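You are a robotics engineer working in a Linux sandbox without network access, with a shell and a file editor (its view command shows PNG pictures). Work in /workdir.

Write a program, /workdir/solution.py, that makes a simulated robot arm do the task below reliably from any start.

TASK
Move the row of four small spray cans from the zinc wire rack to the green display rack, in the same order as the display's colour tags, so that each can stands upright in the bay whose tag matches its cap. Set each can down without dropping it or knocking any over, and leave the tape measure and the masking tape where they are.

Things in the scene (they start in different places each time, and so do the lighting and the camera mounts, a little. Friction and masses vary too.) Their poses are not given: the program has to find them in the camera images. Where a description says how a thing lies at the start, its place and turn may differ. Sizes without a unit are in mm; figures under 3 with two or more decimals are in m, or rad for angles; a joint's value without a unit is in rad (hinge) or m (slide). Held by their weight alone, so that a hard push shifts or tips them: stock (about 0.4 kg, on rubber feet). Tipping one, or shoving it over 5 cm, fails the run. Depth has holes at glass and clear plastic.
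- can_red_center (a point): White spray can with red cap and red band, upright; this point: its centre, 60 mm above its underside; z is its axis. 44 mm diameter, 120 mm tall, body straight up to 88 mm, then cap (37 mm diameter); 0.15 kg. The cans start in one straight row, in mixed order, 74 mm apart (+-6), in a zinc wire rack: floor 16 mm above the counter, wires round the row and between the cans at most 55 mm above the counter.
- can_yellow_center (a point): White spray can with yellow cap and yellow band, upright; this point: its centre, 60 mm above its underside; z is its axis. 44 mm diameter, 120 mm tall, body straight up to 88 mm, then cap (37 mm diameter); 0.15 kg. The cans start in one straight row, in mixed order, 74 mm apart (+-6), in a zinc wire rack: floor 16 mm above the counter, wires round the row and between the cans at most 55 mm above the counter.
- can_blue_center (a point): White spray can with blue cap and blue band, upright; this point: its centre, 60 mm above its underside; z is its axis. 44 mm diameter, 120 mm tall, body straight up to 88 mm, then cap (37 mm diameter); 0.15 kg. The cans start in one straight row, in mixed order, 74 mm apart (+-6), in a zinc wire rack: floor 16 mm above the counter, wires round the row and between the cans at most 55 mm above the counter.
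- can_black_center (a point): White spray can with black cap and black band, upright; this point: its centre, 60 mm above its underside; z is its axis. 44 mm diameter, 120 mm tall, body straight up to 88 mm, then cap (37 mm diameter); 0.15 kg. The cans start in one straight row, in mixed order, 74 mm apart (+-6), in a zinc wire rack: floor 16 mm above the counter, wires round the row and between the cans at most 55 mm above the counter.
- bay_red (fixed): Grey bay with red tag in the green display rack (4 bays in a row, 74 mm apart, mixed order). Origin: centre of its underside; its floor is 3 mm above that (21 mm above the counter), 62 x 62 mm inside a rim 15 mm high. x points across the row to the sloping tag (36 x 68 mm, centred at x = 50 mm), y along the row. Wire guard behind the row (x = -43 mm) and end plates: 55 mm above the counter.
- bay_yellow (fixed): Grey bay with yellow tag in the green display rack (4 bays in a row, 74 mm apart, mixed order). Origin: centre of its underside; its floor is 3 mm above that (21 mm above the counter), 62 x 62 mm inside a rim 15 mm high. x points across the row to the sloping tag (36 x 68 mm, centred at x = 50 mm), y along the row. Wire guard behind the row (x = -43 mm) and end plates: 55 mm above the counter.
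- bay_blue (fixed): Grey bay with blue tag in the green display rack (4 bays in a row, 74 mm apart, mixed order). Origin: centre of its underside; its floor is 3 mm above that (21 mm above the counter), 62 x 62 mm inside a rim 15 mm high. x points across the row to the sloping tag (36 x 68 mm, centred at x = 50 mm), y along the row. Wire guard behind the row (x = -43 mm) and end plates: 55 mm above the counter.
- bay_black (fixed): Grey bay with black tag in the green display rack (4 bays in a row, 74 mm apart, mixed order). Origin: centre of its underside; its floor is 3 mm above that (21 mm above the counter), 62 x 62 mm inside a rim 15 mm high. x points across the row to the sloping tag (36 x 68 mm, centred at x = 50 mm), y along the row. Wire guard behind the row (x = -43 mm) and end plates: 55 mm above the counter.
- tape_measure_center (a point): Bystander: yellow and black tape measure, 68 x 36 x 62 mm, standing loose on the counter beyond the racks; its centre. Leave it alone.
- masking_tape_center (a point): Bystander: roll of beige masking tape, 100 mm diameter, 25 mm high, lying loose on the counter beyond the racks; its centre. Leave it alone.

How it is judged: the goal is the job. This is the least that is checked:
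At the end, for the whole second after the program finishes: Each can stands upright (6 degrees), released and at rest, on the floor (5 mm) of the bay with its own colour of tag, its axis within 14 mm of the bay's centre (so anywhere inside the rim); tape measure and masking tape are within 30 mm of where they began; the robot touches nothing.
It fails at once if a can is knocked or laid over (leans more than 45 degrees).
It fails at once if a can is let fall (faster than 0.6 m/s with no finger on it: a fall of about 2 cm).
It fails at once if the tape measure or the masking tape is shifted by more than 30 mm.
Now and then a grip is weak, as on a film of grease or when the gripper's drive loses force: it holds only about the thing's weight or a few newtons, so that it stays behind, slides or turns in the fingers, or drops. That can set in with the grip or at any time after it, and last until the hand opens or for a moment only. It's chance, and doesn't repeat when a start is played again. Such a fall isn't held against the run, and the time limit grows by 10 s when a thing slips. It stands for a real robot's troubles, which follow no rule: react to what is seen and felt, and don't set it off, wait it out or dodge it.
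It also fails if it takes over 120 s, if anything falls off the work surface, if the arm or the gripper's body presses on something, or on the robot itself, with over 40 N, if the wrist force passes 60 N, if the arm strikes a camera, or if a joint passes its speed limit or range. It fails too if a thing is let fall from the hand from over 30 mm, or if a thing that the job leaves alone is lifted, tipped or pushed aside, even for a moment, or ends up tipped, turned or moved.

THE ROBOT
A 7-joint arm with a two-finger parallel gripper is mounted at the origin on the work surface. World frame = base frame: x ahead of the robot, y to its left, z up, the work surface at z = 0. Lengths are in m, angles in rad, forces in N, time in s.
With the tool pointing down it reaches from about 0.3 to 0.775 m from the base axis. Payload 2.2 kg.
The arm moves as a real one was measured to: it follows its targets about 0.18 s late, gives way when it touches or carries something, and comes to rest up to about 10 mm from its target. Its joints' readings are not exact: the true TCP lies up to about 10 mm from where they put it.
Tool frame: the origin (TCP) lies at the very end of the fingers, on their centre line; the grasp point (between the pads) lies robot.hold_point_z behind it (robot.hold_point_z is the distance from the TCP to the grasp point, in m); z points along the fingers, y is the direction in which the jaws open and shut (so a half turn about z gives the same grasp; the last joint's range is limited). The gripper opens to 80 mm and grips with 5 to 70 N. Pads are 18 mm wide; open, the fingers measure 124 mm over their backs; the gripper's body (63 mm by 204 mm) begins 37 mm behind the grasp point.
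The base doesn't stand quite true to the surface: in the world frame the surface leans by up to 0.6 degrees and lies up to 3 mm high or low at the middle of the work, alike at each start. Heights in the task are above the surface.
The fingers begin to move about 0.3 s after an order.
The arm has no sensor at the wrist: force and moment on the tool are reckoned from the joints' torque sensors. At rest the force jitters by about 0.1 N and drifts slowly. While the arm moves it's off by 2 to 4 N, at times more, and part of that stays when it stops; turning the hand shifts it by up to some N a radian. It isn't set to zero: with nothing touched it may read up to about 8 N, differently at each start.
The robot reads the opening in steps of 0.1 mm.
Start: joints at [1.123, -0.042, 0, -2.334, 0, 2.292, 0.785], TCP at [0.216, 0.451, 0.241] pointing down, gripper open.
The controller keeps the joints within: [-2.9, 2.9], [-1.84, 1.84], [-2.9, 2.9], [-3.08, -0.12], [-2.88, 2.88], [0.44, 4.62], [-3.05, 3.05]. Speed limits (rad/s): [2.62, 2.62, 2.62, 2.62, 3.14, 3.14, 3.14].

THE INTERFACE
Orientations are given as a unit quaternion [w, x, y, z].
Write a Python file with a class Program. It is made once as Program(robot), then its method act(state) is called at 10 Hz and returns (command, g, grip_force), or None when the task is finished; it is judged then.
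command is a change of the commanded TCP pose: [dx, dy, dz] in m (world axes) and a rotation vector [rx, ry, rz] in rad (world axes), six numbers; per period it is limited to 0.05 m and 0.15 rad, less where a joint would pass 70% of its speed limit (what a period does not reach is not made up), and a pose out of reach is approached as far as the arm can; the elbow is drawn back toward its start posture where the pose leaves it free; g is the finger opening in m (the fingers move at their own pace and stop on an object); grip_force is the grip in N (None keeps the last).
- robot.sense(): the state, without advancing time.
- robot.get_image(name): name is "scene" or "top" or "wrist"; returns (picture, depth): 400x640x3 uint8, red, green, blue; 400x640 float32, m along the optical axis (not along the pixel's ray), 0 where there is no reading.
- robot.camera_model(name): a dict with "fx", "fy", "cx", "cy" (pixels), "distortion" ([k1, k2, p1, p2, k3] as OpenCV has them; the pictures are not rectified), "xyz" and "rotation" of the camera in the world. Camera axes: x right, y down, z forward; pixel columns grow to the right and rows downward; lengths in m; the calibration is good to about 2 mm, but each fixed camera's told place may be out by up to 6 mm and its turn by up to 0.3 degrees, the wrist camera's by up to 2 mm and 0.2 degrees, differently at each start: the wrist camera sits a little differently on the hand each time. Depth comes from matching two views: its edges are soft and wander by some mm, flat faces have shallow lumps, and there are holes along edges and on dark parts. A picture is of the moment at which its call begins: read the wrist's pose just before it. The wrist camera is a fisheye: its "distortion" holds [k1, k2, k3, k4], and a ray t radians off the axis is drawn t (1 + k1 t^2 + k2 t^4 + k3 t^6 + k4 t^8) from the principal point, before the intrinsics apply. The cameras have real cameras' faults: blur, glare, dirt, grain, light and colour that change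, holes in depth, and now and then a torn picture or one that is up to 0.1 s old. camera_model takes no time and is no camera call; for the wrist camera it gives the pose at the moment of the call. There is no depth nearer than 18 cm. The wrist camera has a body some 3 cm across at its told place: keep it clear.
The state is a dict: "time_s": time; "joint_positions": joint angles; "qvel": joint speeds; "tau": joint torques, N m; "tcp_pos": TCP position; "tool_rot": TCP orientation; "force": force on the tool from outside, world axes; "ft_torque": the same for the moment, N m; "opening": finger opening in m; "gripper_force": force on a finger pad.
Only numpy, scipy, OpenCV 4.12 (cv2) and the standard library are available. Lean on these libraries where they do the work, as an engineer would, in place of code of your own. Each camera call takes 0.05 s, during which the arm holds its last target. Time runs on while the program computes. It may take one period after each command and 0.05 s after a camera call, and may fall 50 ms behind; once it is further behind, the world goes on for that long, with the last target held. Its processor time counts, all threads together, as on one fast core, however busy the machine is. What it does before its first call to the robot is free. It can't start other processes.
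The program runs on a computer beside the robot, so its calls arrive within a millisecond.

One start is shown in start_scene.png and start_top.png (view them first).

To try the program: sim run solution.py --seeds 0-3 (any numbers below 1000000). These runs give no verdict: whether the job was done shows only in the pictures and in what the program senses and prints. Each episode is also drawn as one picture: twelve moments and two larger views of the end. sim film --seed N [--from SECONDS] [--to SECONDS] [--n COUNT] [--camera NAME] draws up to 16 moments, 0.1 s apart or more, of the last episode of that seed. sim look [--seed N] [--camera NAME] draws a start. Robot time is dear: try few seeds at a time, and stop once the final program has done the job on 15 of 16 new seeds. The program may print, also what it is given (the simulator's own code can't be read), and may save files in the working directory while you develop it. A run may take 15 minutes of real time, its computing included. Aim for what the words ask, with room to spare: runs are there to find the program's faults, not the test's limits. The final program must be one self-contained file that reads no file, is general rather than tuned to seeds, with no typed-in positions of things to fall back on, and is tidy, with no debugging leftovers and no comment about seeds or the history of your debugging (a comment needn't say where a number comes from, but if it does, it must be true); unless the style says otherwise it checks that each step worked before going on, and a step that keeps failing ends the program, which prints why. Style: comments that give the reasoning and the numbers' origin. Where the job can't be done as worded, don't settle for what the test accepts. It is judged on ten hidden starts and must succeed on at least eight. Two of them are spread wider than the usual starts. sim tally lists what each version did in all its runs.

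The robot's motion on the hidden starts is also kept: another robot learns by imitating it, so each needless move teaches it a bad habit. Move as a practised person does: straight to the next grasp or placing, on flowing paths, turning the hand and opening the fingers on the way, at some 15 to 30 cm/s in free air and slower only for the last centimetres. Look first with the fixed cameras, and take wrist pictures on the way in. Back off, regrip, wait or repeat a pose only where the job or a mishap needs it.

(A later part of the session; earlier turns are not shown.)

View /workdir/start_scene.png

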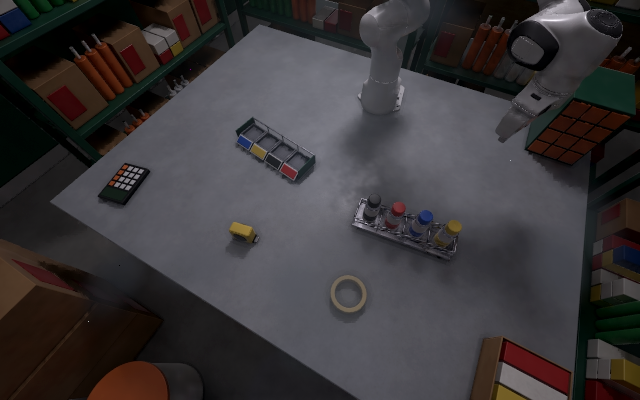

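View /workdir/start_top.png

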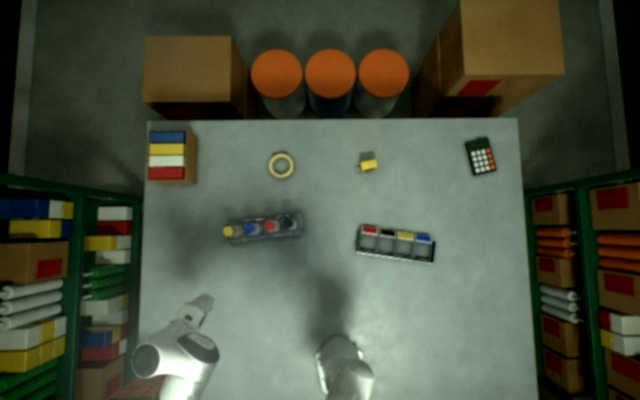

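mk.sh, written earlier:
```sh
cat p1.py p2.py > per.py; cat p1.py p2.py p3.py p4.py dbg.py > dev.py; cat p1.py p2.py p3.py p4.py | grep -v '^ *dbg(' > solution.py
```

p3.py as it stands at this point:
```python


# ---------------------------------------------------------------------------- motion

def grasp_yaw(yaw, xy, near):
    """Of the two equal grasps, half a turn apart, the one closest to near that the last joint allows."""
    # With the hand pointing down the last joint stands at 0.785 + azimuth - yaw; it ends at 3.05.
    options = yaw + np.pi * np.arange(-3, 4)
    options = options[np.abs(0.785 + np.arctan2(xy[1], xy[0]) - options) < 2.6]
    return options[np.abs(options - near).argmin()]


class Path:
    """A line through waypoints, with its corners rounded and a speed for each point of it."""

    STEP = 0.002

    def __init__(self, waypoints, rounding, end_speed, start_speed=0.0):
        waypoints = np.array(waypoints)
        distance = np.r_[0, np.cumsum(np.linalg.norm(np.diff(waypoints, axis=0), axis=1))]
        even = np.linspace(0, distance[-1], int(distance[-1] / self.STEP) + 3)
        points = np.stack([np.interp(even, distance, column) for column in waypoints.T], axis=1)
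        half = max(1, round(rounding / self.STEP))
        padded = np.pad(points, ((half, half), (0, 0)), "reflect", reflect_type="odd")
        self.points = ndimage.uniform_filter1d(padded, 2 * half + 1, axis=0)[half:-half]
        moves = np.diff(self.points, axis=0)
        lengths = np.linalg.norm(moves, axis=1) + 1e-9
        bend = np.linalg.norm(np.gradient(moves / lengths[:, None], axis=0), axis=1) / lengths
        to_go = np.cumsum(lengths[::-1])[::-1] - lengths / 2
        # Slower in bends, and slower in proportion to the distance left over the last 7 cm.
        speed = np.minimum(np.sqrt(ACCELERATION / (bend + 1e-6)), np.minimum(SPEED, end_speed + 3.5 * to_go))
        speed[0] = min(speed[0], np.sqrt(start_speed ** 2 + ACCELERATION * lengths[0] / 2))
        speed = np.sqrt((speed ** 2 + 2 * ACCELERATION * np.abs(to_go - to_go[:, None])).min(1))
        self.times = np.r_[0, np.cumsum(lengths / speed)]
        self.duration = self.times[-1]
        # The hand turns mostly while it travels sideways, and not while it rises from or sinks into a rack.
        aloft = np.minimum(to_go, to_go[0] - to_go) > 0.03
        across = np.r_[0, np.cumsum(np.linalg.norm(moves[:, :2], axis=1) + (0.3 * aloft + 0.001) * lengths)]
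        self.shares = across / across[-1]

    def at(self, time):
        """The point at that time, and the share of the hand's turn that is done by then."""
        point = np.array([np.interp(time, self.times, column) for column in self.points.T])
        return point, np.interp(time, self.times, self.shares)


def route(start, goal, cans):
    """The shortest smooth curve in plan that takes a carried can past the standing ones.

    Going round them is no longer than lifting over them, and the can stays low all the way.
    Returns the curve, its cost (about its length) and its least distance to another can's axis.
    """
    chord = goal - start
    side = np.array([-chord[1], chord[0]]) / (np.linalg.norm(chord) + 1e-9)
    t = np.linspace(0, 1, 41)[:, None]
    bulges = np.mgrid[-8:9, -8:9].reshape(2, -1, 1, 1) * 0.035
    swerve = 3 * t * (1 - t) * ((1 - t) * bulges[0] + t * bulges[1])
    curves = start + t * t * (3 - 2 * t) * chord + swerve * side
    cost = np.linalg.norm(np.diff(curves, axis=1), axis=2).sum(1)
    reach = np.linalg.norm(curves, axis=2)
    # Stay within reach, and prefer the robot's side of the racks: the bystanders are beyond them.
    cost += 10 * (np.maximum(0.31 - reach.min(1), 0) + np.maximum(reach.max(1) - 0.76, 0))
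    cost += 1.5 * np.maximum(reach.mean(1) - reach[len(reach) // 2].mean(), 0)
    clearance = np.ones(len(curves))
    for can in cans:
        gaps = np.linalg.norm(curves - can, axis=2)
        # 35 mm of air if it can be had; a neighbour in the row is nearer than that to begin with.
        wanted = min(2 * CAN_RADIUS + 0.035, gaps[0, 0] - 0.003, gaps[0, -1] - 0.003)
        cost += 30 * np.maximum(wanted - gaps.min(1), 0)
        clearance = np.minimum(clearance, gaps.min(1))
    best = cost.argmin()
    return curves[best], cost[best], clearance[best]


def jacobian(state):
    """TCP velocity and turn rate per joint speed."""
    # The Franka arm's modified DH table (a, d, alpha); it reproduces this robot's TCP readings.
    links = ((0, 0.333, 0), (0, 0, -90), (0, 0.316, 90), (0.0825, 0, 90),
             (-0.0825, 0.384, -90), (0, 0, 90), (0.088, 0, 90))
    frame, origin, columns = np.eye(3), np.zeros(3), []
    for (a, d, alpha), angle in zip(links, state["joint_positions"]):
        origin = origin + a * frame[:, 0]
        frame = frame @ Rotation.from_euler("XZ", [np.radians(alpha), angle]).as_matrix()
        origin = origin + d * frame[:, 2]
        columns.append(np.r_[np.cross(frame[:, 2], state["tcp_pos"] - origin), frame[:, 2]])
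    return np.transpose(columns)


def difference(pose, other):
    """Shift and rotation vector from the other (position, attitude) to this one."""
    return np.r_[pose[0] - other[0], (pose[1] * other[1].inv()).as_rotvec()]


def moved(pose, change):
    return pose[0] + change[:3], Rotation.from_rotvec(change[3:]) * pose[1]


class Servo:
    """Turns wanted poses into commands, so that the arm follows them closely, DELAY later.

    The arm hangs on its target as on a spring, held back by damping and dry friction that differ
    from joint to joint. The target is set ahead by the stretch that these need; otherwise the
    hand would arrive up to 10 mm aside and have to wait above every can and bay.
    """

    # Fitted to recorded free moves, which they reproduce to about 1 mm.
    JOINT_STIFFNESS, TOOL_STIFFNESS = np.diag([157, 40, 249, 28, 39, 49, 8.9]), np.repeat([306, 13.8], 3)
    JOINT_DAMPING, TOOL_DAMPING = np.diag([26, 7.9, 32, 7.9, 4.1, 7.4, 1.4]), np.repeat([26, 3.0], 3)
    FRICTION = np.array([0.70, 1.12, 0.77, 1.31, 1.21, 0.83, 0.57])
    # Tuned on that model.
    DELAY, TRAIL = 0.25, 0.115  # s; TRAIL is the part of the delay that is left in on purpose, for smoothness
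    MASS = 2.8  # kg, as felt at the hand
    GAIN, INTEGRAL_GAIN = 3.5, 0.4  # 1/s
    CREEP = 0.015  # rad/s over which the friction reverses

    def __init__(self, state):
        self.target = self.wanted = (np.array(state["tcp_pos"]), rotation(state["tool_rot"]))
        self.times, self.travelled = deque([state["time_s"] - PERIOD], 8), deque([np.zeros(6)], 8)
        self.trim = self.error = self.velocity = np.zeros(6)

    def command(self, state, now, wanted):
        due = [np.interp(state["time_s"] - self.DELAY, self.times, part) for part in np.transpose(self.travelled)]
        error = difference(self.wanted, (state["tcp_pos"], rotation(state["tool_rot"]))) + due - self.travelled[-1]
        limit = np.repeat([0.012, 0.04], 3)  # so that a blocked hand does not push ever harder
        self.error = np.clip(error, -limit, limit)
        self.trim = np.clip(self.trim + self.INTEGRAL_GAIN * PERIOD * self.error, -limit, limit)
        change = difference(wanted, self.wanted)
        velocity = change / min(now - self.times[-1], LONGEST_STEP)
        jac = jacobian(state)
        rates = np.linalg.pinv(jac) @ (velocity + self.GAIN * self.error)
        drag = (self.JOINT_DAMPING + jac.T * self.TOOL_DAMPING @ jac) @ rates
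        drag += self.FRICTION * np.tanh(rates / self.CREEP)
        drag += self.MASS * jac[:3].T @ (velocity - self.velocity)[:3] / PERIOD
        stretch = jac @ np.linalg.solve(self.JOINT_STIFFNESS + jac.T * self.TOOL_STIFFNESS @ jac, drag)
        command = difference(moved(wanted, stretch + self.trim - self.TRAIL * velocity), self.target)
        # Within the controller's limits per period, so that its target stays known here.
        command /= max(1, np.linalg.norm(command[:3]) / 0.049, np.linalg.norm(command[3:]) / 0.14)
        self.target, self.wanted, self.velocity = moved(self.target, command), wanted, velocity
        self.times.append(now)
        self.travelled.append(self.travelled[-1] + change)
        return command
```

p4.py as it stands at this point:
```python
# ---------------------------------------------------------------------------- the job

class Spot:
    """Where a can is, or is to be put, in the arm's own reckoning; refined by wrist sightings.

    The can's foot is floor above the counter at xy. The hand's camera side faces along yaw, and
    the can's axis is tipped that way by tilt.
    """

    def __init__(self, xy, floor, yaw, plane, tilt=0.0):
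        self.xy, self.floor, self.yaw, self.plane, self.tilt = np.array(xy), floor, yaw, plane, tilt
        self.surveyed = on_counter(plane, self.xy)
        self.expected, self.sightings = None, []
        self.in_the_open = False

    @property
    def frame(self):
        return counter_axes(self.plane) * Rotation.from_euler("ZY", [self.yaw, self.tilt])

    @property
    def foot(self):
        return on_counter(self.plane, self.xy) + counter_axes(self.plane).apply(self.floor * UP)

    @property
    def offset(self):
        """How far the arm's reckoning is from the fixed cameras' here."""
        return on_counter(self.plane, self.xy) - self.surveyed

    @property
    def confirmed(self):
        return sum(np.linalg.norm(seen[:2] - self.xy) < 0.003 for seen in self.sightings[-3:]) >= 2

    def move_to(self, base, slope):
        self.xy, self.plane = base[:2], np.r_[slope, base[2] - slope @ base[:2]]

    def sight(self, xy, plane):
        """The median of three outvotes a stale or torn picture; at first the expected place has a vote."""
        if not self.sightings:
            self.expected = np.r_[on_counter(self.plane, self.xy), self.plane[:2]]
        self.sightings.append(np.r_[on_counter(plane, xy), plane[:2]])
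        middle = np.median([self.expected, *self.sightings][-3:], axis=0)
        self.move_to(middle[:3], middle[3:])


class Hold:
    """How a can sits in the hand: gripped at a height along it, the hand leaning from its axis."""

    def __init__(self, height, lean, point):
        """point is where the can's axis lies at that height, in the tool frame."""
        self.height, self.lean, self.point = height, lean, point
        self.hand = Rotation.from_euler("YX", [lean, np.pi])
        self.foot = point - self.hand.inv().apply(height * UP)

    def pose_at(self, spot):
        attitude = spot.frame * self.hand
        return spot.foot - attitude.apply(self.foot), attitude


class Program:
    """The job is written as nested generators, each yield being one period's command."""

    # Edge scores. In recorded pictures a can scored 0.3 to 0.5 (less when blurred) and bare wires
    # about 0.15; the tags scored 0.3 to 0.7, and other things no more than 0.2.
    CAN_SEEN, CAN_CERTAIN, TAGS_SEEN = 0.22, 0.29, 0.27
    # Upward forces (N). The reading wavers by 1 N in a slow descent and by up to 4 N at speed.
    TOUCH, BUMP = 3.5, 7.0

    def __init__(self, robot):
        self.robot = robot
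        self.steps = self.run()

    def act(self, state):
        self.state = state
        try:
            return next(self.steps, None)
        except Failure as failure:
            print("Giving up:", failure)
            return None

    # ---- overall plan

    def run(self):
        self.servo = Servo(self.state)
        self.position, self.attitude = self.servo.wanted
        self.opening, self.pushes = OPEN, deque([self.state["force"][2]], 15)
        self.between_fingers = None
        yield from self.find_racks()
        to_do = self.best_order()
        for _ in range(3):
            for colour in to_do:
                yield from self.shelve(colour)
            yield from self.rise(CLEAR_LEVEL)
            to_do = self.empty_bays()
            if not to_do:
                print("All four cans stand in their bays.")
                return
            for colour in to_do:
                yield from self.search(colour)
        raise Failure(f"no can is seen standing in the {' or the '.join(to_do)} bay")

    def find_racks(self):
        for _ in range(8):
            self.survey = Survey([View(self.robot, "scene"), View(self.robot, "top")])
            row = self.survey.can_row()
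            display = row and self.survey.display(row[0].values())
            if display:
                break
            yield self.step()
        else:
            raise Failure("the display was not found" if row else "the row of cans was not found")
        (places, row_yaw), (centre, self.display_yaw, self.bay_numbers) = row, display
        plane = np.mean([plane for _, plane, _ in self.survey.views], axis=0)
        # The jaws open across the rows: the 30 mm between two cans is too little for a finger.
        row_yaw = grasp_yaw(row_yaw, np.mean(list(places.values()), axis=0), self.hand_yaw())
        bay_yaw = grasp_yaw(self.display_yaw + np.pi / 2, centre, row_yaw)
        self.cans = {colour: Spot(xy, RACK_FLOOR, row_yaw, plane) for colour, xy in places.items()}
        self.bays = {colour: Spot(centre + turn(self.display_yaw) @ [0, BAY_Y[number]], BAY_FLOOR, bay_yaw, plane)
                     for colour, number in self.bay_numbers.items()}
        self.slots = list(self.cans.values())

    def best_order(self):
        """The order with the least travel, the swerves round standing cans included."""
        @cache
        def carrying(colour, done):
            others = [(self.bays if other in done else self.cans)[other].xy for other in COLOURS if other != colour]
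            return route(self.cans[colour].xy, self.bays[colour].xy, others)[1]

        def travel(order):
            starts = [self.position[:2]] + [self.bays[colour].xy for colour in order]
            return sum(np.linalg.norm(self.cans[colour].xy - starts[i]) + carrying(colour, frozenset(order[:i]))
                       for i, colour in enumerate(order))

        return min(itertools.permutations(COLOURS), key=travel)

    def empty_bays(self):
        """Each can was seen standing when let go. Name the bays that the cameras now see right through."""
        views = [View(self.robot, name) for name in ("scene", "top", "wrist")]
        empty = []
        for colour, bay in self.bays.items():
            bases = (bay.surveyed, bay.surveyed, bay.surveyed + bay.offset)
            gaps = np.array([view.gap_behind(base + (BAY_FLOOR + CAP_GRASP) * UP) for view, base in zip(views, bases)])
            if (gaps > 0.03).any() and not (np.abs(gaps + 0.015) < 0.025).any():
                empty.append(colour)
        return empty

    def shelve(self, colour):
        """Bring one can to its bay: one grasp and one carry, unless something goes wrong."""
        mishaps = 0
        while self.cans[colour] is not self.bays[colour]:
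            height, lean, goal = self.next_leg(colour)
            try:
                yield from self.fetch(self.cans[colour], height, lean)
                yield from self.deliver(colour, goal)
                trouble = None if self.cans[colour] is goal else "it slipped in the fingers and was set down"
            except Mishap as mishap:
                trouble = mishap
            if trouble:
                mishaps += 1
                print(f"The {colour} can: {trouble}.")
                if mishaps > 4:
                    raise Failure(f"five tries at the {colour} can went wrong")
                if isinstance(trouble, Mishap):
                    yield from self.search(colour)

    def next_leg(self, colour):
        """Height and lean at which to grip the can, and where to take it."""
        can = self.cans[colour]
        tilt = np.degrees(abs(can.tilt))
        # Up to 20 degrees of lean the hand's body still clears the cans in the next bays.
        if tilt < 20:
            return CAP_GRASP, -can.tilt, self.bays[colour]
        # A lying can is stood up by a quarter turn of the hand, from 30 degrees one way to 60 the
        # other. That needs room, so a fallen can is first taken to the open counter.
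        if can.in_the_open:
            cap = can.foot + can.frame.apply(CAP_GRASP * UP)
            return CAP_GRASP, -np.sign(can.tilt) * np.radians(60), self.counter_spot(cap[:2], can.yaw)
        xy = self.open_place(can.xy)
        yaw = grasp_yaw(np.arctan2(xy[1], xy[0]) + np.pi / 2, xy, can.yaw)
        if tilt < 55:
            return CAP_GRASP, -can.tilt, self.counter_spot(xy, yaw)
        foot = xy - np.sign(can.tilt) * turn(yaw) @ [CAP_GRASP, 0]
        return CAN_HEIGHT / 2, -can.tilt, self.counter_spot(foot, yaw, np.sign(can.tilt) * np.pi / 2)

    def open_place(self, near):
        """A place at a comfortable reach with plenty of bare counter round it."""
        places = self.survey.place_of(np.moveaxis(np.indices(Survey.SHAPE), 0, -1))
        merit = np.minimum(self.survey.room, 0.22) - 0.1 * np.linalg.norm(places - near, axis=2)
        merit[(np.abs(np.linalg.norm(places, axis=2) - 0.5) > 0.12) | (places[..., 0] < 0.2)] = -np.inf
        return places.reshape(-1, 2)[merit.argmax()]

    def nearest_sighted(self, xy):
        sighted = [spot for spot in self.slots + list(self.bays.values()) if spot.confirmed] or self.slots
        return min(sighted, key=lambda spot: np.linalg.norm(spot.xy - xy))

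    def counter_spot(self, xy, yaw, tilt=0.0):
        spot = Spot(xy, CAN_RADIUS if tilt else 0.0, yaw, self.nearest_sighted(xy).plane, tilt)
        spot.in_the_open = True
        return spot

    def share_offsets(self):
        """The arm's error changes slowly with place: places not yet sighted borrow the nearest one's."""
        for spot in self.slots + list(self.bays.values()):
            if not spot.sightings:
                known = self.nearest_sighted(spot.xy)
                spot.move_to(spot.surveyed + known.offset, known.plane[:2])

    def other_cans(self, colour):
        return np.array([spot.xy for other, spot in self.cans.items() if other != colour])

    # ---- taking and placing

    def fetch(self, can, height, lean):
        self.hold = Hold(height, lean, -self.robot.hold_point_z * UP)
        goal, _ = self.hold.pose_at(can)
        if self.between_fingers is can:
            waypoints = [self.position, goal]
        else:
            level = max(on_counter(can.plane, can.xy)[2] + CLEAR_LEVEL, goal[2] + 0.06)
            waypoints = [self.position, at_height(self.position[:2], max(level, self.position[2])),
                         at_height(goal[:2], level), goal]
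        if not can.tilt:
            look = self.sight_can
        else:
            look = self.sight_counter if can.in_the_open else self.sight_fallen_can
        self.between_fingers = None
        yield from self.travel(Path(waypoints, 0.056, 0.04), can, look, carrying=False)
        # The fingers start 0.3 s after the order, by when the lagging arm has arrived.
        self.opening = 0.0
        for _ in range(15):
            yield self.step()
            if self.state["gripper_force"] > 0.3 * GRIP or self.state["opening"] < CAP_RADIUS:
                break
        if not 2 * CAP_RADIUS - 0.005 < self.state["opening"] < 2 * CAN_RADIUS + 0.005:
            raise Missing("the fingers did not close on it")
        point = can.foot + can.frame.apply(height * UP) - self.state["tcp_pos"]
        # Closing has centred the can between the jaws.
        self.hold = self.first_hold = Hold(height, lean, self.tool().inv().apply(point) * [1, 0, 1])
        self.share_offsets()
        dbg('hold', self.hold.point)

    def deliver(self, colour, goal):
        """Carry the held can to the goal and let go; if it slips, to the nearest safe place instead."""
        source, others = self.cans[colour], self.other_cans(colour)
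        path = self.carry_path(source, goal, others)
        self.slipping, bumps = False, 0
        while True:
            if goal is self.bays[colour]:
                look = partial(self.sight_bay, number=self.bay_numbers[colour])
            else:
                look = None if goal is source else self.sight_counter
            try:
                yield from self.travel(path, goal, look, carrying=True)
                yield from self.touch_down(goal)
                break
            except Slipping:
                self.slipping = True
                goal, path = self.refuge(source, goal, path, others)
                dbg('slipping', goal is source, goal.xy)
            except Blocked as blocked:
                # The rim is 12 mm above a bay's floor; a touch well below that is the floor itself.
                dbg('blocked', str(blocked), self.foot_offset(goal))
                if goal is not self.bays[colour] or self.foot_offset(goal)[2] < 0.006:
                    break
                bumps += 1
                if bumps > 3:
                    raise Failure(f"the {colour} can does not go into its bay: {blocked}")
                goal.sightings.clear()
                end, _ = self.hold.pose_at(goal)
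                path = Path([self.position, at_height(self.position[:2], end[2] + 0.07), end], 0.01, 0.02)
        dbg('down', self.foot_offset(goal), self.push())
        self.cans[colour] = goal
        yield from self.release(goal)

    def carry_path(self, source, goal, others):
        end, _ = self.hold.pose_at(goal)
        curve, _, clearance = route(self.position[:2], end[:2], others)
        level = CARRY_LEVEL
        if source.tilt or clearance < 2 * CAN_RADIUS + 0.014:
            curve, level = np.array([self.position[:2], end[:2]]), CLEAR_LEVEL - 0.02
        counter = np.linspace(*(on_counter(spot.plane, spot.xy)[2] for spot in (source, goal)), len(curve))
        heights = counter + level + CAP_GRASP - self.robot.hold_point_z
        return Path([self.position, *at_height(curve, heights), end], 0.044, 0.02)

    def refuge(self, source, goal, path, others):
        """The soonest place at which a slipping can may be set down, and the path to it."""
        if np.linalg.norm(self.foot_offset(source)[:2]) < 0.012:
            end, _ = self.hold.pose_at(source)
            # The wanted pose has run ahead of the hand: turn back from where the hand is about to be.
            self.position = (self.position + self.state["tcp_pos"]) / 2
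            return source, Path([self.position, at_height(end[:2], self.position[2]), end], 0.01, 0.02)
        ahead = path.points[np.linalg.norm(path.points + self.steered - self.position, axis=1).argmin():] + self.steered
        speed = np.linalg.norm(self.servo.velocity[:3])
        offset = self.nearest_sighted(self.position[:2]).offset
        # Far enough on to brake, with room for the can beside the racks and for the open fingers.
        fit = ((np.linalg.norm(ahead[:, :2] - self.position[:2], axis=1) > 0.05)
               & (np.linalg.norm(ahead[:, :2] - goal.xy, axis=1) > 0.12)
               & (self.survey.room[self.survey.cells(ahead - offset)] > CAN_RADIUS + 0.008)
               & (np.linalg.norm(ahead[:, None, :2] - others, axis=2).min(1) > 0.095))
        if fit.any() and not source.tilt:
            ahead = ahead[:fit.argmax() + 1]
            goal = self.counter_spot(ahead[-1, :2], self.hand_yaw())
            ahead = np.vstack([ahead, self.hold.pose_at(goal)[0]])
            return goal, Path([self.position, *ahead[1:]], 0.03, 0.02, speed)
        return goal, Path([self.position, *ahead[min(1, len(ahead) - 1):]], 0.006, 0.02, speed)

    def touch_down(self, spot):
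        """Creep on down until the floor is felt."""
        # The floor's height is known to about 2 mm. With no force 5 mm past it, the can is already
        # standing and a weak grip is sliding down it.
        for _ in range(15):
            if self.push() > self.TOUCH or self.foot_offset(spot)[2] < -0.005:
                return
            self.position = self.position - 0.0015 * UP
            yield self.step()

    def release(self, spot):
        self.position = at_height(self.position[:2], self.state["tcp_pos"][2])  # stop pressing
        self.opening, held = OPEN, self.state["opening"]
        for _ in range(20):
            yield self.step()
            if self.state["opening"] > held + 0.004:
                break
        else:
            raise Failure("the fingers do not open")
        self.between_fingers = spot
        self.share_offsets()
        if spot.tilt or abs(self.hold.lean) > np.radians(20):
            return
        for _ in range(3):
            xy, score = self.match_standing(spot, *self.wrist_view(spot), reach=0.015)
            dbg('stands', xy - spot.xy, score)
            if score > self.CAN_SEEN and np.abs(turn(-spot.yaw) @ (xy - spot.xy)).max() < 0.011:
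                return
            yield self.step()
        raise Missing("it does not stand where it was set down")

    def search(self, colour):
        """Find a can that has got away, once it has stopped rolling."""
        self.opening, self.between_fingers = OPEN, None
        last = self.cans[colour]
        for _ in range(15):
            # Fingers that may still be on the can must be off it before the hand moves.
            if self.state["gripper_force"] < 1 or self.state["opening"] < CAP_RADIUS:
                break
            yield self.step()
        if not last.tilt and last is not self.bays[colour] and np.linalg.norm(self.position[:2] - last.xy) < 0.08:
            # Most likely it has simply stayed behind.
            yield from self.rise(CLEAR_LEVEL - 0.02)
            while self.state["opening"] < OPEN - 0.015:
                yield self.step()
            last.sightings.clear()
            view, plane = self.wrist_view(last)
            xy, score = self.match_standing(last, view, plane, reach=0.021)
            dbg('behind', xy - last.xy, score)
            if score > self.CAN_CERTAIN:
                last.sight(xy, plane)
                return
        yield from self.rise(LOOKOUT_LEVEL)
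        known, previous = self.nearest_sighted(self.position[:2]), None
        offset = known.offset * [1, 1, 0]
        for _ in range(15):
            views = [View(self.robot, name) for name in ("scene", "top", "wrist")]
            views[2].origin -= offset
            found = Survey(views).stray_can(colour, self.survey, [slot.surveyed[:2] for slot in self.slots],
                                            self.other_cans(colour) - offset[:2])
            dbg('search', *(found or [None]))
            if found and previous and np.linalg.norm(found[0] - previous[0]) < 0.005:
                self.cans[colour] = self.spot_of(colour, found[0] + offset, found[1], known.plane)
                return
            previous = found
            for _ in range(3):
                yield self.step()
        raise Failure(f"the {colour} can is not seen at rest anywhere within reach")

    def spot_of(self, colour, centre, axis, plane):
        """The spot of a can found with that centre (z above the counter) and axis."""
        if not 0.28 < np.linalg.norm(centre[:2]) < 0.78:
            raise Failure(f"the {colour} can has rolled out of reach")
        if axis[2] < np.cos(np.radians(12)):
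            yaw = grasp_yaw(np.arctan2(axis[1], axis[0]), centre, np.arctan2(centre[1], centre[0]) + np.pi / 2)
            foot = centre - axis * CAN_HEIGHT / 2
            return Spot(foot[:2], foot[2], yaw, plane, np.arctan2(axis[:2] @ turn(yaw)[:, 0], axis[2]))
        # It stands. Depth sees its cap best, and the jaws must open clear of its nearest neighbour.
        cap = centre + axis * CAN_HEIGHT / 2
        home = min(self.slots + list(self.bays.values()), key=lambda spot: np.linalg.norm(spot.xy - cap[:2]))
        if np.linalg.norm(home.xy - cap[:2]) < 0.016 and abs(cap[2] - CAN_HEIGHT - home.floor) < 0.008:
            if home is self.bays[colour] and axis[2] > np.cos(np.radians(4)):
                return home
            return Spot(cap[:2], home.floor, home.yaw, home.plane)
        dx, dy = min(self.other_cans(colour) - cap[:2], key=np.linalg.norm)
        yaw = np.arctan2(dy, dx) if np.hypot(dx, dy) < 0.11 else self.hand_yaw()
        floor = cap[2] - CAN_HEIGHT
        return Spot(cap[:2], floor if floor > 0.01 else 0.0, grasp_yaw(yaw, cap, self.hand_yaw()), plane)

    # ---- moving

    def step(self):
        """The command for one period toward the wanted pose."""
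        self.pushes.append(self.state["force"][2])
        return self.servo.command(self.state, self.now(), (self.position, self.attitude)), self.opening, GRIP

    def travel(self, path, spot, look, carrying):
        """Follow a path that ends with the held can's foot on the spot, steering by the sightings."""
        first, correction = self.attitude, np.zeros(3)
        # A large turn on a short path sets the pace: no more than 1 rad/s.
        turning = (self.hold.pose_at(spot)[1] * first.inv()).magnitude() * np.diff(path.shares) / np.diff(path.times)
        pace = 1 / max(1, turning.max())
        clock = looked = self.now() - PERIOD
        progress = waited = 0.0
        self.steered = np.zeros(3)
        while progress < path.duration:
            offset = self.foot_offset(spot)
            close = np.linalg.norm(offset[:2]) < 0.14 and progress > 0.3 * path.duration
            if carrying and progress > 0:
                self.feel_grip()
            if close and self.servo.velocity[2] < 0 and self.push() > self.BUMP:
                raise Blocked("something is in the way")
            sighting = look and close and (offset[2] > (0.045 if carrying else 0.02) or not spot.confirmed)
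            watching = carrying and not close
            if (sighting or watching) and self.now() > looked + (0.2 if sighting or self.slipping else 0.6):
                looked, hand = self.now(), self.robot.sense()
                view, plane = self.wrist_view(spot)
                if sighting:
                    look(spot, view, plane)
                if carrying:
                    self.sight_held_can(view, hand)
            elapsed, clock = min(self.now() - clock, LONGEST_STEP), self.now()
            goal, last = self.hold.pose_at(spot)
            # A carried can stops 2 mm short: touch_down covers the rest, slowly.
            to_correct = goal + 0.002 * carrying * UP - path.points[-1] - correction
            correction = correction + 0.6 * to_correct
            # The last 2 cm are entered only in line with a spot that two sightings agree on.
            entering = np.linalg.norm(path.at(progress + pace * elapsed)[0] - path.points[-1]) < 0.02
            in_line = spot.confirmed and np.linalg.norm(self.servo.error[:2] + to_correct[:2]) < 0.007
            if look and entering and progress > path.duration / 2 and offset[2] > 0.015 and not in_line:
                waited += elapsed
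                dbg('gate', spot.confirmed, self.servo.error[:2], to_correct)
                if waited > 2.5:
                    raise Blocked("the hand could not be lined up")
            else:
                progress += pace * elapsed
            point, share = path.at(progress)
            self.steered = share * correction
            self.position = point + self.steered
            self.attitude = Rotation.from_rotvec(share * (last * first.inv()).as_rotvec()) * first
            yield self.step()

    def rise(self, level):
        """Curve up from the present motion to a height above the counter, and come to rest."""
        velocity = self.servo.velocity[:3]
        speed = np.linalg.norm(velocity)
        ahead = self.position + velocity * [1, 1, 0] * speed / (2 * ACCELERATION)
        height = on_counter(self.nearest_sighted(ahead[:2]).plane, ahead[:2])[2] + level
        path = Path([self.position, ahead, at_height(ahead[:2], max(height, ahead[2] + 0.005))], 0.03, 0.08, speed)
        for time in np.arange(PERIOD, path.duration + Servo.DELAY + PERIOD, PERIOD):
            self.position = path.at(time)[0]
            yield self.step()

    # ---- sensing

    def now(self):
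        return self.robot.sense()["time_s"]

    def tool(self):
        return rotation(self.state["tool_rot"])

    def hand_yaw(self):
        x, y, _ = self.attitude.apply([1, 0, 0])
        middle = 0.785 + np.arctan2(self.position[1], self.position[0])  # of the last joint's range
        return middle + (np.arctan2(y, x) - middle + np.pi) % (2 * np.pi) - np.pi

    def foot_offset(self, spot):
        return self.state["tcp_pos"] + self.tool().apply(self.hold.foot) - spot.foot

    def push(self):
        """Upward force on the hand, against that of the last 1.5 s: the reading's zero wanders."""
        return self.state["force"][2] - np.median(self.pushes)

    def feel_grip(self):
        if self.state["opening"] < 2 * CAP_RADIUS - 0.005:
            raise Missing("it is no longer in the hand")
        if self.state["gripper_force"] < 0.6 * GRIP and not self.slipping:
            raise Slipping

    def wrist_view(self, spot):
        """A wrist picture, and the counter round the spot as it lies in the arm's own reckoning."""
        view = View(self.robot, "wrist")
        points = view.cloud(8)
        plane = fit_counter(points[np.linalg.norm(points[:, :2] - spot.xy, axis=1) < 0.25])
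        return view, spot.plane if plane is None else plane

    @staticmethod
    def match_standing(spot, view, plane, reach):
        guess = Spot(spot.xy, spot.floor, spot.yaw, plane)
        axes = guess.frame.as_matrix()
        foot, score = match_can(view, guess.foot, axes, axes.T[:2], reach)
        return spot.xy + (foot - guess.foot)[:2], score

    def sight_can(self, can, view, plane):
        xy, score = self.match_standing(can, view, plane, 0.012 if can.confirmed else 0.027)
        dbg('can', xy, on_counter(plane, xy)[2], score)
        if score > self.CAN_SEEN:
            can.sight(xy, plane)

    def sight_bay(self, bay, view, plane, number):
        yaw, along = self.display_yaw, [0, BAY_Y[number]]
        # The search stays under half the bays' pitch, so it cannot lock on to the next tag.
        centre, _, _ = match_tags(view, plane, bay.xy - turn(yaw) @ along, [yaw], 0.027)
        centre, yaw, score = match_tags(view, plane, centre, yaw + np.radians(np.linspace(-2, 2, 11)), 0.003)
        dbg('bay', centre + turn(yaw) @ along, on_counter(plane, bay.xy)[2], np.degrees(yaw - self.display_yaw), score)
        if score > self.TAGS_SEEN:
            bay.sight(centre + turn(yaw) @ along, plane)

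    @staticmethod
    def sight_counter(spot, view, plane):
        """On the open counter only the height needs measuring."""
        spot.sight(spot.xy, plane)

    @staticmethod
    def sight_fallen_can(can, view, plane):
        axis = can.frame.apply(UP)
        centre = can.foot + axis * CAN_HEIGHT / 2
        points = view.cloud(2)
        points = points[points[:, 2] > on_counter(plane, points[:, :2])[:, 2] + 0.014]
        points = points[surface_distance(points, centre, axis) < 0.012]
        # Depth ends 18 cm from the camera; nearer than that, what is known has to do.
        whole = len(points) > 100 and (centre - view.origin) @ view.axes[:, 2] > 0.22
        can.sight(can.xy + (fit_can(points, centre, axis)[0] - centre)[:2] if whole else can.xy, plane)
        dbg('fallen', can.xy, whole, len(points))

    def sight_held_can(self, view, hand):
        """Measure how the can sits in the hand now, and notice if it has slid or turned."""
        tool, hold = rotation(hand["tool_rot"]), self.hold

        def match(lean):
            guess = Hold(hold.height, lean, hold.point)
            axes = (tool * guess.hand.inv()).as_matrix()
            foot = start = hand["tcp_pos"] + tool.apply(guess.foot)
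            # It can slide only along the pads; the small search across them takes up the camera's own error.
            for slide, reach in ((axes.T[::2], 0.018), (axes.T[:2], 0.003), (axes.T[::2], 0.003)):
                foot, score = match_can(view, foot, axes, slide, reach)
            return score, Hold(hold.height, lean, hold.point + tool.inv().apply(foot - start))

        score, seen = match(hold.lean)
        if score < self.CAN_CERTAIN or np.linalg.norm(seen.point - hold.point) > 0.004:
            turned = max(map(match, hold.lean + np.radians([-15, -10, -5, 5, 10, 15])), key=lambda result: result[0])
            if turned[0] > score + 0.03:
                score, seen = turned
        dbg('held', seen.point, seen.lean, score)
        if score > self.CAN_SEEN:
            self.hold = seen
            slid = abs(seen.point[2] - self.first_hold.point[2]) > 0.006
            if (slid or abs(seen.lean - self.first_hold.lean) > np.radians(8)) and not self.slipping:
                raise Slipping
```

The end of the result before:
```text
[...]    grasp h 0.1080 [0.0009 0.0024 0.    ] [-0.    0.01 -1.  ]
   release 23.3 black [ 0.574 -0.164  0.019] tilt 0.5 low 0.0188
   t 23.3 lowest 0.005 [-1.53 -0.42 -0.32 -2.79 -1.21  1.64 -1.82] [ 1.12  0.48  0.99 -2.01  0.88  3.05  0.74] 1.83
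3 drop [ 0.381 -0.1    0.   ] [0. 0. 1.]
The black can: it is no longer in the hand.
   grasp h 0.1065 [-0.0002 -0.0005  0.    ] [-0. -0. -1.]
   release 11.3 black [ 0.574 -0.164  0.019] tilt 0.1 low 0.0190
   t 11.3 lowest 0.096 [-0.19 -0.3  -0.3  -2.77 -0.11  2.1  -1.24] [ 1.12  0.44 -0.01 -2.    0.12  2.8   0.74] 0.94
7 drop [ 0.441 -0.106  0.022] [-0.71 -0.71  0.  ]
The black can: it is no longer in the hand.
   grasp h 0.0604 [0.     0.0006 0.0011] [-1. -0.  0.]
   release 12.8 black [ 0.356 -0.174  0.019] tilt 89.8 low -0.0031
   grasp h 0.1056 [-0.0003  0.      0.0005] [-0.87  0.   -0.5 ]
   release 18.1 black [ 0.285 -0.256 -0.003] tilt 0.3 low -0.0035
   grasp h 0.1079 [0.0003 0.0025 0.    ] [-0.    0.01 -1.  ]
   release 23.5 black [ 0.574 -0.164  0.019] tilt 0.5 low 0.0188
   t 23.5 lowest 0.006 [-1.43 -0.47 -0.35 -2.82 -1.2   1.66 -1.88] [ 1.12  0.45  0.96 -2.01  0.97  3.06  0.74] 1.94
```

```bash
cd /workdir; python3 - <<'E'
s=open('p3.py').read()
s=s.replace("""        rates = np.linalg.pinv(jac) @ (velocity""","""        inverse = np.linalg.pinv(jac)
        rates = inverse @ (velocity""")
s=s.replace("""        # Within the controller's limits per period, so that its target stays known here.
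        command /= max(1, np.linalg.norm(command[:3]) / 0.049, np.linalg.norm(command[3:]) / 0.14)
""","""        # Within the controller's limits per period (0.05 m, 0.15 rad, 0.18 rad of a joint), so that
        # its target stays known here.
        command /= max(1, np.linalg.norm(command[:3]) / 0.049, np.linalg.norm(command[3:]) / 0.14,
                       np.abs(inverse @ command).max() / 0.15)
""")
open('p3.py','w').write(s)
s=open('p4.py').read()
s=s.replace("""        # A large turn on a short path sets the pace: no more than 1 rad/s.
        turning = (self.hold.pose_at(spot)[1] * first.inv()).magnitude() * np.diff(path.shares) / np.diff(path.times)
        pace = 1 / max(1, turning.max())
""","""        # A large turn on a short path sets the pace: at most 0.55 rad/s of tilt and 1 rad/s of yaw.
        turn_time = np.linalg.norm((self.hold.pose_at(spot)[1] * first.inv()).as_rotvec() / [0.55, 0.55, 1])
        pace = 1 / max(1, turn_time * np.max(np.diff(path.shares) / np.diff(path.times)))
""")
s=s.replace("axis=2) - 0.5) > 0.12)","axis=2) - 0.57) > 0.07)")
s=s.replace("""        if source.tilt or clearance <""","""        if (source.tilt and not source.in_the_open) or clearance <""")
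s=s.replace('''    def move_to(''','''    @property
    def sought(self):
        """Every picture is searched round the expected place, so one false match cannot mislead the next."""
        return self.expected[:2] if self.sightings else self.xy

    def move_to(''')
s=s.replace("guess = Spot(spot.xy, spot.floor","guess = Spot(near, spot.floor").replace("return spot.xy + (foot - guess.foot)[:2]","return near + (foot - guess.foot)[:2]").replace("def match_standing(spot, view, plane, reach)","def match_standing(spot, view, plane, near, reach)")
s=s.replace("plane, 0.012 if can.confirmed else 0.027)","plane, can.sought, reach=0.024)").replace("*self.wrist_view(spot), reach=0.015","*self.wrist_view(spot), spot.xy, reach=0.015").replace("view, plane, reach=0.021","view, plane, last.xy, reach=0.021").replace("plane, bay.xy - turn(yaw)","plane, bay.sought - turn(yaw)")
s=s.replace("""        foot, score = match_can(view, guess.foot, axes, axes.T[:2], reach)
""","""        foot, _ = match_can(view, guess.foot, axes, axes.T[:2], reach)
        foot, score = match_can(view, foot, axes, axes.T[:2], 0.003)  # again, with the perspective from there
""")
open('p4.py','w').write(s)
E
sh mk.sh;for i in "0 4" "1 5" "2 8" "12 7"; do OPENBLAS_NUM_THREADS=1 python3 mock.py $i 2>&1 | grep -E '^   t |Giv|Err|release.*0.57' & done; wait
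cp dev.py inj.py; cat >> inj.py <<'E'
_P2=Program
class Program(_P2):
    n=0;k=0;legs=None
    def deliver(s,c,g):
        s.n+=1;s.k=0
        return super().deliver(c,g)
    def feel_grip(s):
        s.k+=1
        if s.n==1 and s.k>=11 and not s.slipping: raise Slipping
        if s.n==6 and s.k<7: return
        if s.n==6: raise Missing('fake')
        if s.n==8 and s.k>=6 and not s.slipping: raise Slipping
        if s.n==10 and s.k>=17 and not s.slipping: raise Slipping
        super().feel_grip()
    def sight_held_can(s,*a):
        if s.n!=6: super().sight_held_can(*a)
    def fetch(s,*a):
        yield from super().fetch(*a)
        if s.n==5:
            s.opening=.045
            for _ in range(6): yield s.step()
    def next_leg(s,c):
        can=s.cans[c]
        if s.n==1:
            xy=s.open_place(can.xy);return CAP_GRASP,0.,s.counter_spot(xy,grasp_yaw(np.arctan2(xy[1],xy[0])+np.pi/2,xy,can.yaw))
        if s.n in (2,3): return CAP_GRASP,np.radians(60 if s.n==2 else -60),s.counter_spot(can.xy,can.yaw)
        return super().next_leg(c)
E
sim run inj.py --seeds 12; grep -E 'slipp|down|hold|gate|stands|behind|search|block' d/r4837022/log
```

```text
   release 30.4 black [ 0.574 -0.164  0.018] tilt 0.2 low 0.0183
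   t 30.4 lowest 0.008 [-1.34 -0.19 -0.33 -2.54 -1.06  1.87 -1.66] [ 1.12  0.57  0.33 -2.    0.83  2.91  0.74] 1.08
   release 20.1 black [ 0.574 -0.164  0.018] tilt 0.2 low 0.0182
   t 20.1 lowest 0.087 [-1.1  -0.13 -0.34 -2.43 -0.86  2.09 -1.75] [ 1.12  0.45  0.32 -2.    0.19  2.68  0.74] 0.99
   release 30.5 black [ 0.573 -0.164  0.016] tilt 0.1 low 0.0164
   t 30.5 lowest 0.007 [-1.22 -0.52 -0.74 -2.82 -0.39  1.82 -1.89] [ 1.12  0.74  0.16 -2.01  1.09  3.06  0.74] 0.97
   release 30.7 black [ 0.573 -0.164  0.017] tilt 0.2 low 0.0165
   t 30.7 lowest 0.007 [-1.22 -0.28 -0.71 -2.6  -0.45  1.81 -1.9 ] [ 1.12  0.72  0.17 -2.01  1.09  2.94  0.74] 1.03
   release 30.5 black [ 0.574 -0.164  0.018] tilt 0.2 low 0.0184
   t 30.5 lowest 0.007 [-1.23 -0.22 -0.71 -2.49 -0.46  1.82 -1.89] [ 1.12  0.72  0.16 -2.01  1.08  2.88  0.74] 0.88
   release 30.5 black [ 0.574 -0.163  0.018] tilt 0.1 low 0.0182
   t 30.5 lowest 0.008 [-1.29 -0.3  -0.4  -2.69 -1.06  1.86 -1.68] [ 1.12  0.57  0.33 -2.    0.85  2.98  0.74] 1.04
   release 30.1 black [ 0.574 -0.164  0.019] tilt 0.2 low 0.0185
   t 30.1 lowest 0.008 [-1.35 -0.22 -0.42 -2.54 -1.06  1.87 -1.66] [ 1.12  0.58  0.33 -2.    0.82  2.88  0.74] 1.08
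   release 32.0 black [ 0.574 -0.164  0.018] tilt 0.2 low 0.0183
   t 32.0 lowest 0.006 [-1.13 -0.24 -0.34 -2.55 -1.06  1.89 -2.32] [ 1.12  0.56  0.33 -2.    0.99  2.88  0.74] 1.24
seed 12: ran (74.63 s, 0.17 s of it while the program computed)
  peaks (forces smoothed over 0.04 s; joint_speed as a share of its limit): {'wrist_N': 6.01, 'joint_speed': 0.33}
  printed:
    d/r4837022
    The blue can: it slipped in the fingers and was set down.
    The yellow can: fake.
    The black can: it slipped in the fingers and was set down.
    The black can: it slipped in the fingers and was set down.
    All four cans stand in their bays.
seed 12 drawn, picture: /workdir/pics/film_38_12.png
1 run
   4.67 hold [-0.0025, 0.0, -0.0116]
   5.83 slipping False [0.5223, -0.0485]
   7.58 down [0.0008, -0.0008, -0.0007] 4.6308
   7.97 stands [0.0007, -0.0013] 0.3423
   8.93 hold [-0.0007, 0.0, -0.0097]
   12.62 down [0.0017, 0.0007, -0.0015] 4.9714
   13.03 stands [0.0009, 0.0003] 0.3623
   16.73 hold [-0.0001, 0.0, -0.0091]
   18.57 down [-0.0003, -0.0008, 0.0009] 4.8824
   25.48 hold [-0.0015, -0.0, -0.0096]
   27.52 down [-0.0002, 0.0011, -0.0009] 3.5944
   29.23 gate True [-0.0017, 0.0006] [-0.0078, -0.002, 0.0009]
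   31.38 hold [-0.0012, -0.0, -0.0093]
   36.02 down [0.0021, -0.0005, -0.0004] 7.5221
   36.42 stands [0.0017, 0.001] 0.3486
   39.48 gate True [0.0003, -0.0051] [-0.0022, -0.0028, 0.0]
   40.77 hold [-0.001, -0.0, -0.0083]
   42.62 behind [0.0012, -0.0004] 0.3584
   44.52 hold [0.0001, -0.0, -0.0079]
   48.42 down [0.0012, -0.0002, 0.0007] 3.8735
   48.83 stands [0.0007, -0.001] 0.2786
   52.17 hold [-0.0006, 0.0, -0.0091]
   52.77 slipping True [0.6211, -0.1344]
   54.33 down [0.0005, 0.0004, -0.001] 3.7314
   54.73 stands [0.0001, 0.0006] 0.4175
   55.58 hold [-0.0006, -0.0, -0.0094]
   56.42 slipping False [0.5858, -0.0149]
   58.08 down [0.0002, 0.0, -0.0033] 12.9193
   58.48 stands [-0.0005, -0.0039] 0.3792
   59.52 hold [-0.0006, 0.0, -0.0078]
   61.42 slipping False [0.5343, 0.1758]
   62.23 down [0.0011, 0.0009, -0.0005] 3.8076
   62.62 stands [0.0017, 0.001] 0.4333
   66.58 hold [-0.0015, -0.0, -0.0086]
   70.53 gate False [0.0015, -0.0035] [0.0005, -0.0004, -0.0012]
   71.83 down [0.0014, -0.0008, -0.0003] 4.4699
   72.22 stands [0.0002, 0.0015] 0.379
```

View /workdir/pics/film_38_12.png

```bash
cd /workdir; awk '($1>52.4&&$1<54.4)||($1>56.2&&$1<58.2)||($1>61.2&&$1<62.3)' d/r4837022/log | cut -c1-100
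```

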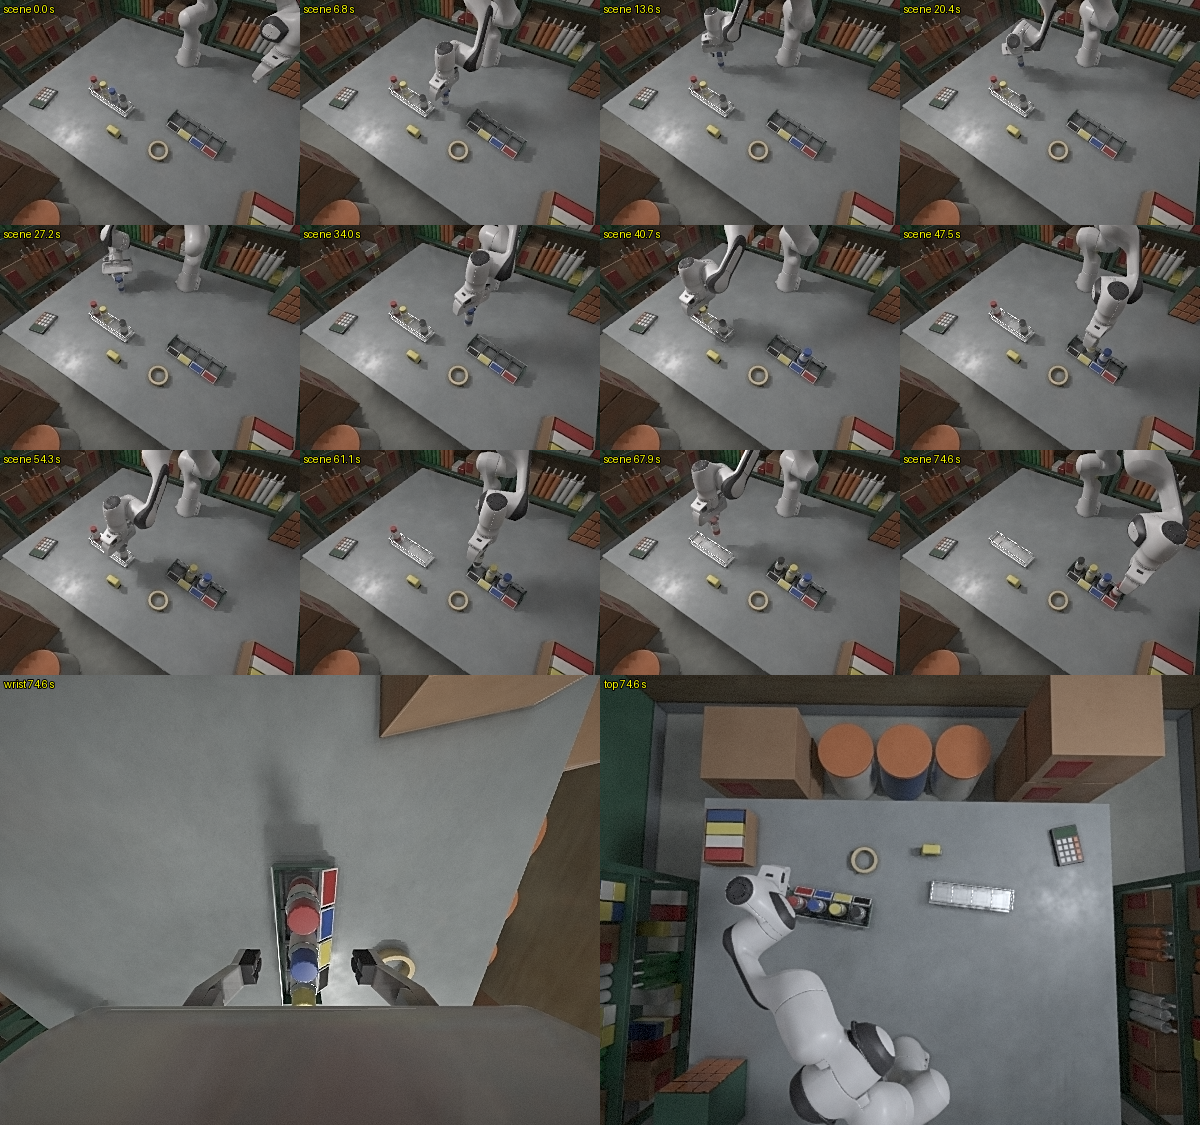

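```text
52.48 p  619.1 -132.9  128.4 | ref-p   -0.4    1.8   40.1 | F    1.6    5.3   -4.8 | op 36.2 gf 45.0
52.58 p  619.1 -132.9  137.9 | ref-p   -2.2    8.3   44.0 | F    2.3    4.4   -4.2 | op 36.2 gf 45.0
52.67 p  617.7 -131.6  152.9 | ref-p   -3.9   17.6   37.8 | F    1.0    4.2   -4.1 | op 36.2 gf 45.0
   52.77 slipping True [0.6211, -0.1344]
52.77 p  616.4 -127.5  170.1 | ref-p   -0.3    3.9   10.5 | F    2.5    4.0   -3.8 | op 36.2 gf 45.0
52.88 p  615.3 -120.2  184.4 | ref-p    2.9   -9.8   -4.9 | F    0.8    6.0   -1.0 | op 36.2 gf 45.0
   52.98 held [0.0003, 0.0, -0.0082] -0.0 0.411
52.98 p  617.4 -119.6  188.0 | ref-p    1.8  -13.9  -19.8 | F    2.0    5.0   -1.2 | op 36.2 gf 45.0
53.12 p  618.2 -128.0  182.4 | ref-p    1.0   -5.8  -27.3 | F    1.6    4.5   -1.2 | op 36.2 gf 45.0
53.23 p  617.4 -131.3  174.9 | ref-p    1.8   -2.6  -29.8 | F    1.0    4.0   -2.1 | op 36.2 gf 45.0
53.33 p  617.1 -133.2  161.5 | ref-p    2.1   -0.7  -23.4 | F    1.2    3.9   -2.6 | op 36.2 gf 45.0
53.42 p  618.0 -134.2  147.8 | ref-p    1.2    0.3  -14.8 | F    1.5    5.3   -3.1 | op 36.2 gf 45.0
53.52 p  618.8 -134.1  137.8 | ref-p    0.4    0.1   -8.2 | F    0.8    4.8   -2.7 | op 36.2 gf 45.0
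53.62 p  618.9 -133.3  131.5 | ref-p    0.3   -0.6   -4.5 | F    1.3    5.3   -3.1 | op 36.2 gf 45.0
53.73 p  618.8 -132.7  128.3 | ref-p    0.4   -1.2   -1.5 | F    1.3    5.3   -2.8 | op 36.2 gf 45.0
53.83 p  618.6 -132.7  126.9 | ref-p    0.5   -1.2   -1.6 | F    2.4    4.6   -2.5 | op 36.2 gf 45.0
53.92 p  618.6 -133.2  126.9 | ref-p    0.6   -0.8   -3.1 | F    2.5    4.7   -2.4 | op 36.2 gf 45.0
54.02 p  618.6 -133.6  126.4 | ref-p    0.6   -0.4   -4.1 | F    2.4    4.9   -2.4 | op 36.2 gf 45.0
54.12 p  618.9 -133.7  124.4 | ref-p    0.3   -0.3   -3.6 | F    1.5    5.2   -1.8 | op 36.2 gf 45.0
54.23 p  619.4 -133.7  123.8 | ref-p   -0.2   -0.3   -4.5 | F    1.3    5.5    0.9 | op 36.2 gf 45.0
   54.33 down [0.0005, 0.0004, -0.001] 3.7314
54.33 p  619.5 -133.5  123.8 | ref-p   -0.3   -0.4    0.0 | F    0.9    5.2    1.3 | op 36.2 gf 45.0
56.33 p  614.1 -115.8  190.3 | ref-p  -14.5   52.0    6.2 | F    1.9    3.1   -2.9 | op 36.2 gf 45.0
   56.42 slipping False [0.5858, -0.0149]
56.42 p  610.2 -101.4  195.5 | ref-p  -16.4   57.9    1.3 | F    1.6    2.9   -3.0 | op 36.5 gf 18.3
56.52 p  603.9  -78.2  196.3 | ref-p  -14.2   49.1   -1.7 | F    1.8    4.4   -2.2 | op 36.2 gf 45.0
   56.62 held [-0.0051, 0.0015, -0.0004] -0.0 0.4057
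56.62 p  597.4  -53.4  195.8 | ref-p  -11.7   38.4   -9.6 | F    1.3    6.4   -2.2 | op 36.1 gf 45.0
56.77 p  590.0  -27.5  194.3 | ref-p   -5.5   16.5  -20.8 | F    0.8    6.0   -1.1 | op 36.1 gf 45.0
   56.88 held [-0.0054, 0.0012, 0.0005] -0.0 0.4233
56.88 p  586.9  -19.2  190.4 | ref-p   -2.9    9.5  -40.1 | F    0.9    5.5   -2.0 | op 36.1 gf 45.0
57.02 p  583.1  -13.9  176.0 | ref-p    0.6    4.6  -36.3 | F    0.7    5.0   -1.7 | op 36.1 gf 45.0
   57.12 held [-0.0054, 0.0012, 0.0002] -0.0 0.406
57.12 p  582.9  -13.3  162.0 | ref-p    0.6    4.2  -32.8 | F    0.7    5.3   -2.3 | op 36.1 gf 45.0
57.27 p  583.6  -10.9  140.8 | ref-p   -0.3    1.9  -16.1 | F    0.9    4.4   -2.1 | op 36.1 gf 45.0
57.38 p  584.0   -9.1  131.0 | ref-p   -0.7    0.2   -9.5 | F    1.2    4.9   -2.5 | op 36.1 gf 45.0
57.48 p  583.9   -8.5  124.0 | ref-p   -0.6   -0.5   -4.7 | F    2.3    3.7   -3.0 | op 36.1 gf 45.0
57.58 p  583.6   -8.4  119.9 | ref-p   -0.3   -0.5   -2.1 | F    1.6    4.8   -3.0 | op 36.1 gf 45.0
57.67 p  583.6   -8.5  118.3 | ref-p   -0.3   -0.5   -2.1 | F    1.6    4.3   -3.2 | op 36.1 gf 45.0
57.77 p  583.8   -8.6  118.3 | ref-p   -0.5   -0.4   -3.5 | F    1.7    4.0   -2.8 | op 36.1 gf 45.0
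57.88 p  583.8   -8.8  118.0 | ref-p   -0.5   -0.1   -4.7 | F    1.7    3.9   -2.4 | op 36.1 gf 45.0
57.98 p  583.6   -9.0  116.5 | ref-p   -0.3    0.0   -4.8 | F    1.9    4.1   -3.0 | op 36.1 gf 45.0
   58.08 down [0.0002, 0.0, -0.0033] 12.9193
58.08 p  583.5   -9.1  114.0 | ref-p   -0.2    0.1    0.0 | F   -0.9    3.5   10.5 | op 36.1 gf 45.0
58.17 p  583.9   -9.5  114.0 | ref-p   -0.6    0.6   -0.0 | F    1.3    4.4   -0.6 | op 36.1 gf 45.0
61.23 p  530.8  174.0  178.0 | ref-p    0.7    4.9  -29.7 | F    0.6    5.3   -1.9 | op 36.2 gf 45.0
61.33 p  530.7  178.2  165.2 | ref-p    1.0    0.7  -22.9 | F    0.9    5.7   -2.5 | op 36.2 gf 45.0
   61.42 slipping False [0.5343, 0.1758]
61.42 p  531.5  179.4  152.6 | ref-p    0.1   -0.5  -14.3 | F    2.1    5.2   -3.8 | op 36.2 gf 45.0
61.52 p  531.8  179.6  142.7 | ref-p   -0.2   -0.8   -7.3 | F    1.9    4.6   -3.7 | op 36.2 gf 45.0
61.62 p  531.8  179.2  136.3 | ref-p   -0.2   -0.4   -2.3 | F    2.0    4.1   -3.9 | op 36.2 gf 45.0
61.73 p  531.9  178.4  133.4 | ref-p   -0.3    0.5   -0.9 | F    2.0    3.7   -3.8 | op 36.2 gf 45.0
61.83 p  532.0  178.2  133.3 | ref-p   -0.4    0.7   -2.3 | F    2.3    3.8   -2.7 | op 36.2 gf 45.0
61.92 p  532.0  178.7  133.3 | ref-p   -0.4    0.2   -3.8 | F    1.8    4.1   -2.8 | op 36.2 gf 45.0
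62.02 p  532.1  179.4  132.9 | ref-p   -0.4   -0.5   -4.9 | F    1.7    4.2   -2.9 | op 36.2 gf 45.0
62.12 p  532.3  179.7  131.5 | ref-p   -0.7   -0.8   -5.0 | F    2.2    4.4   -2.6 | op 36.2 gf 45.0
   62.23 down [0.0011, 0.0009, -0.0005] 3.8076
62.23 p  532.5  179.7  131.5 | ref-p   -0.9   -0.8    0.0 | F    0.1    4.6    0.9 | op 36.2 gf 45.0
```

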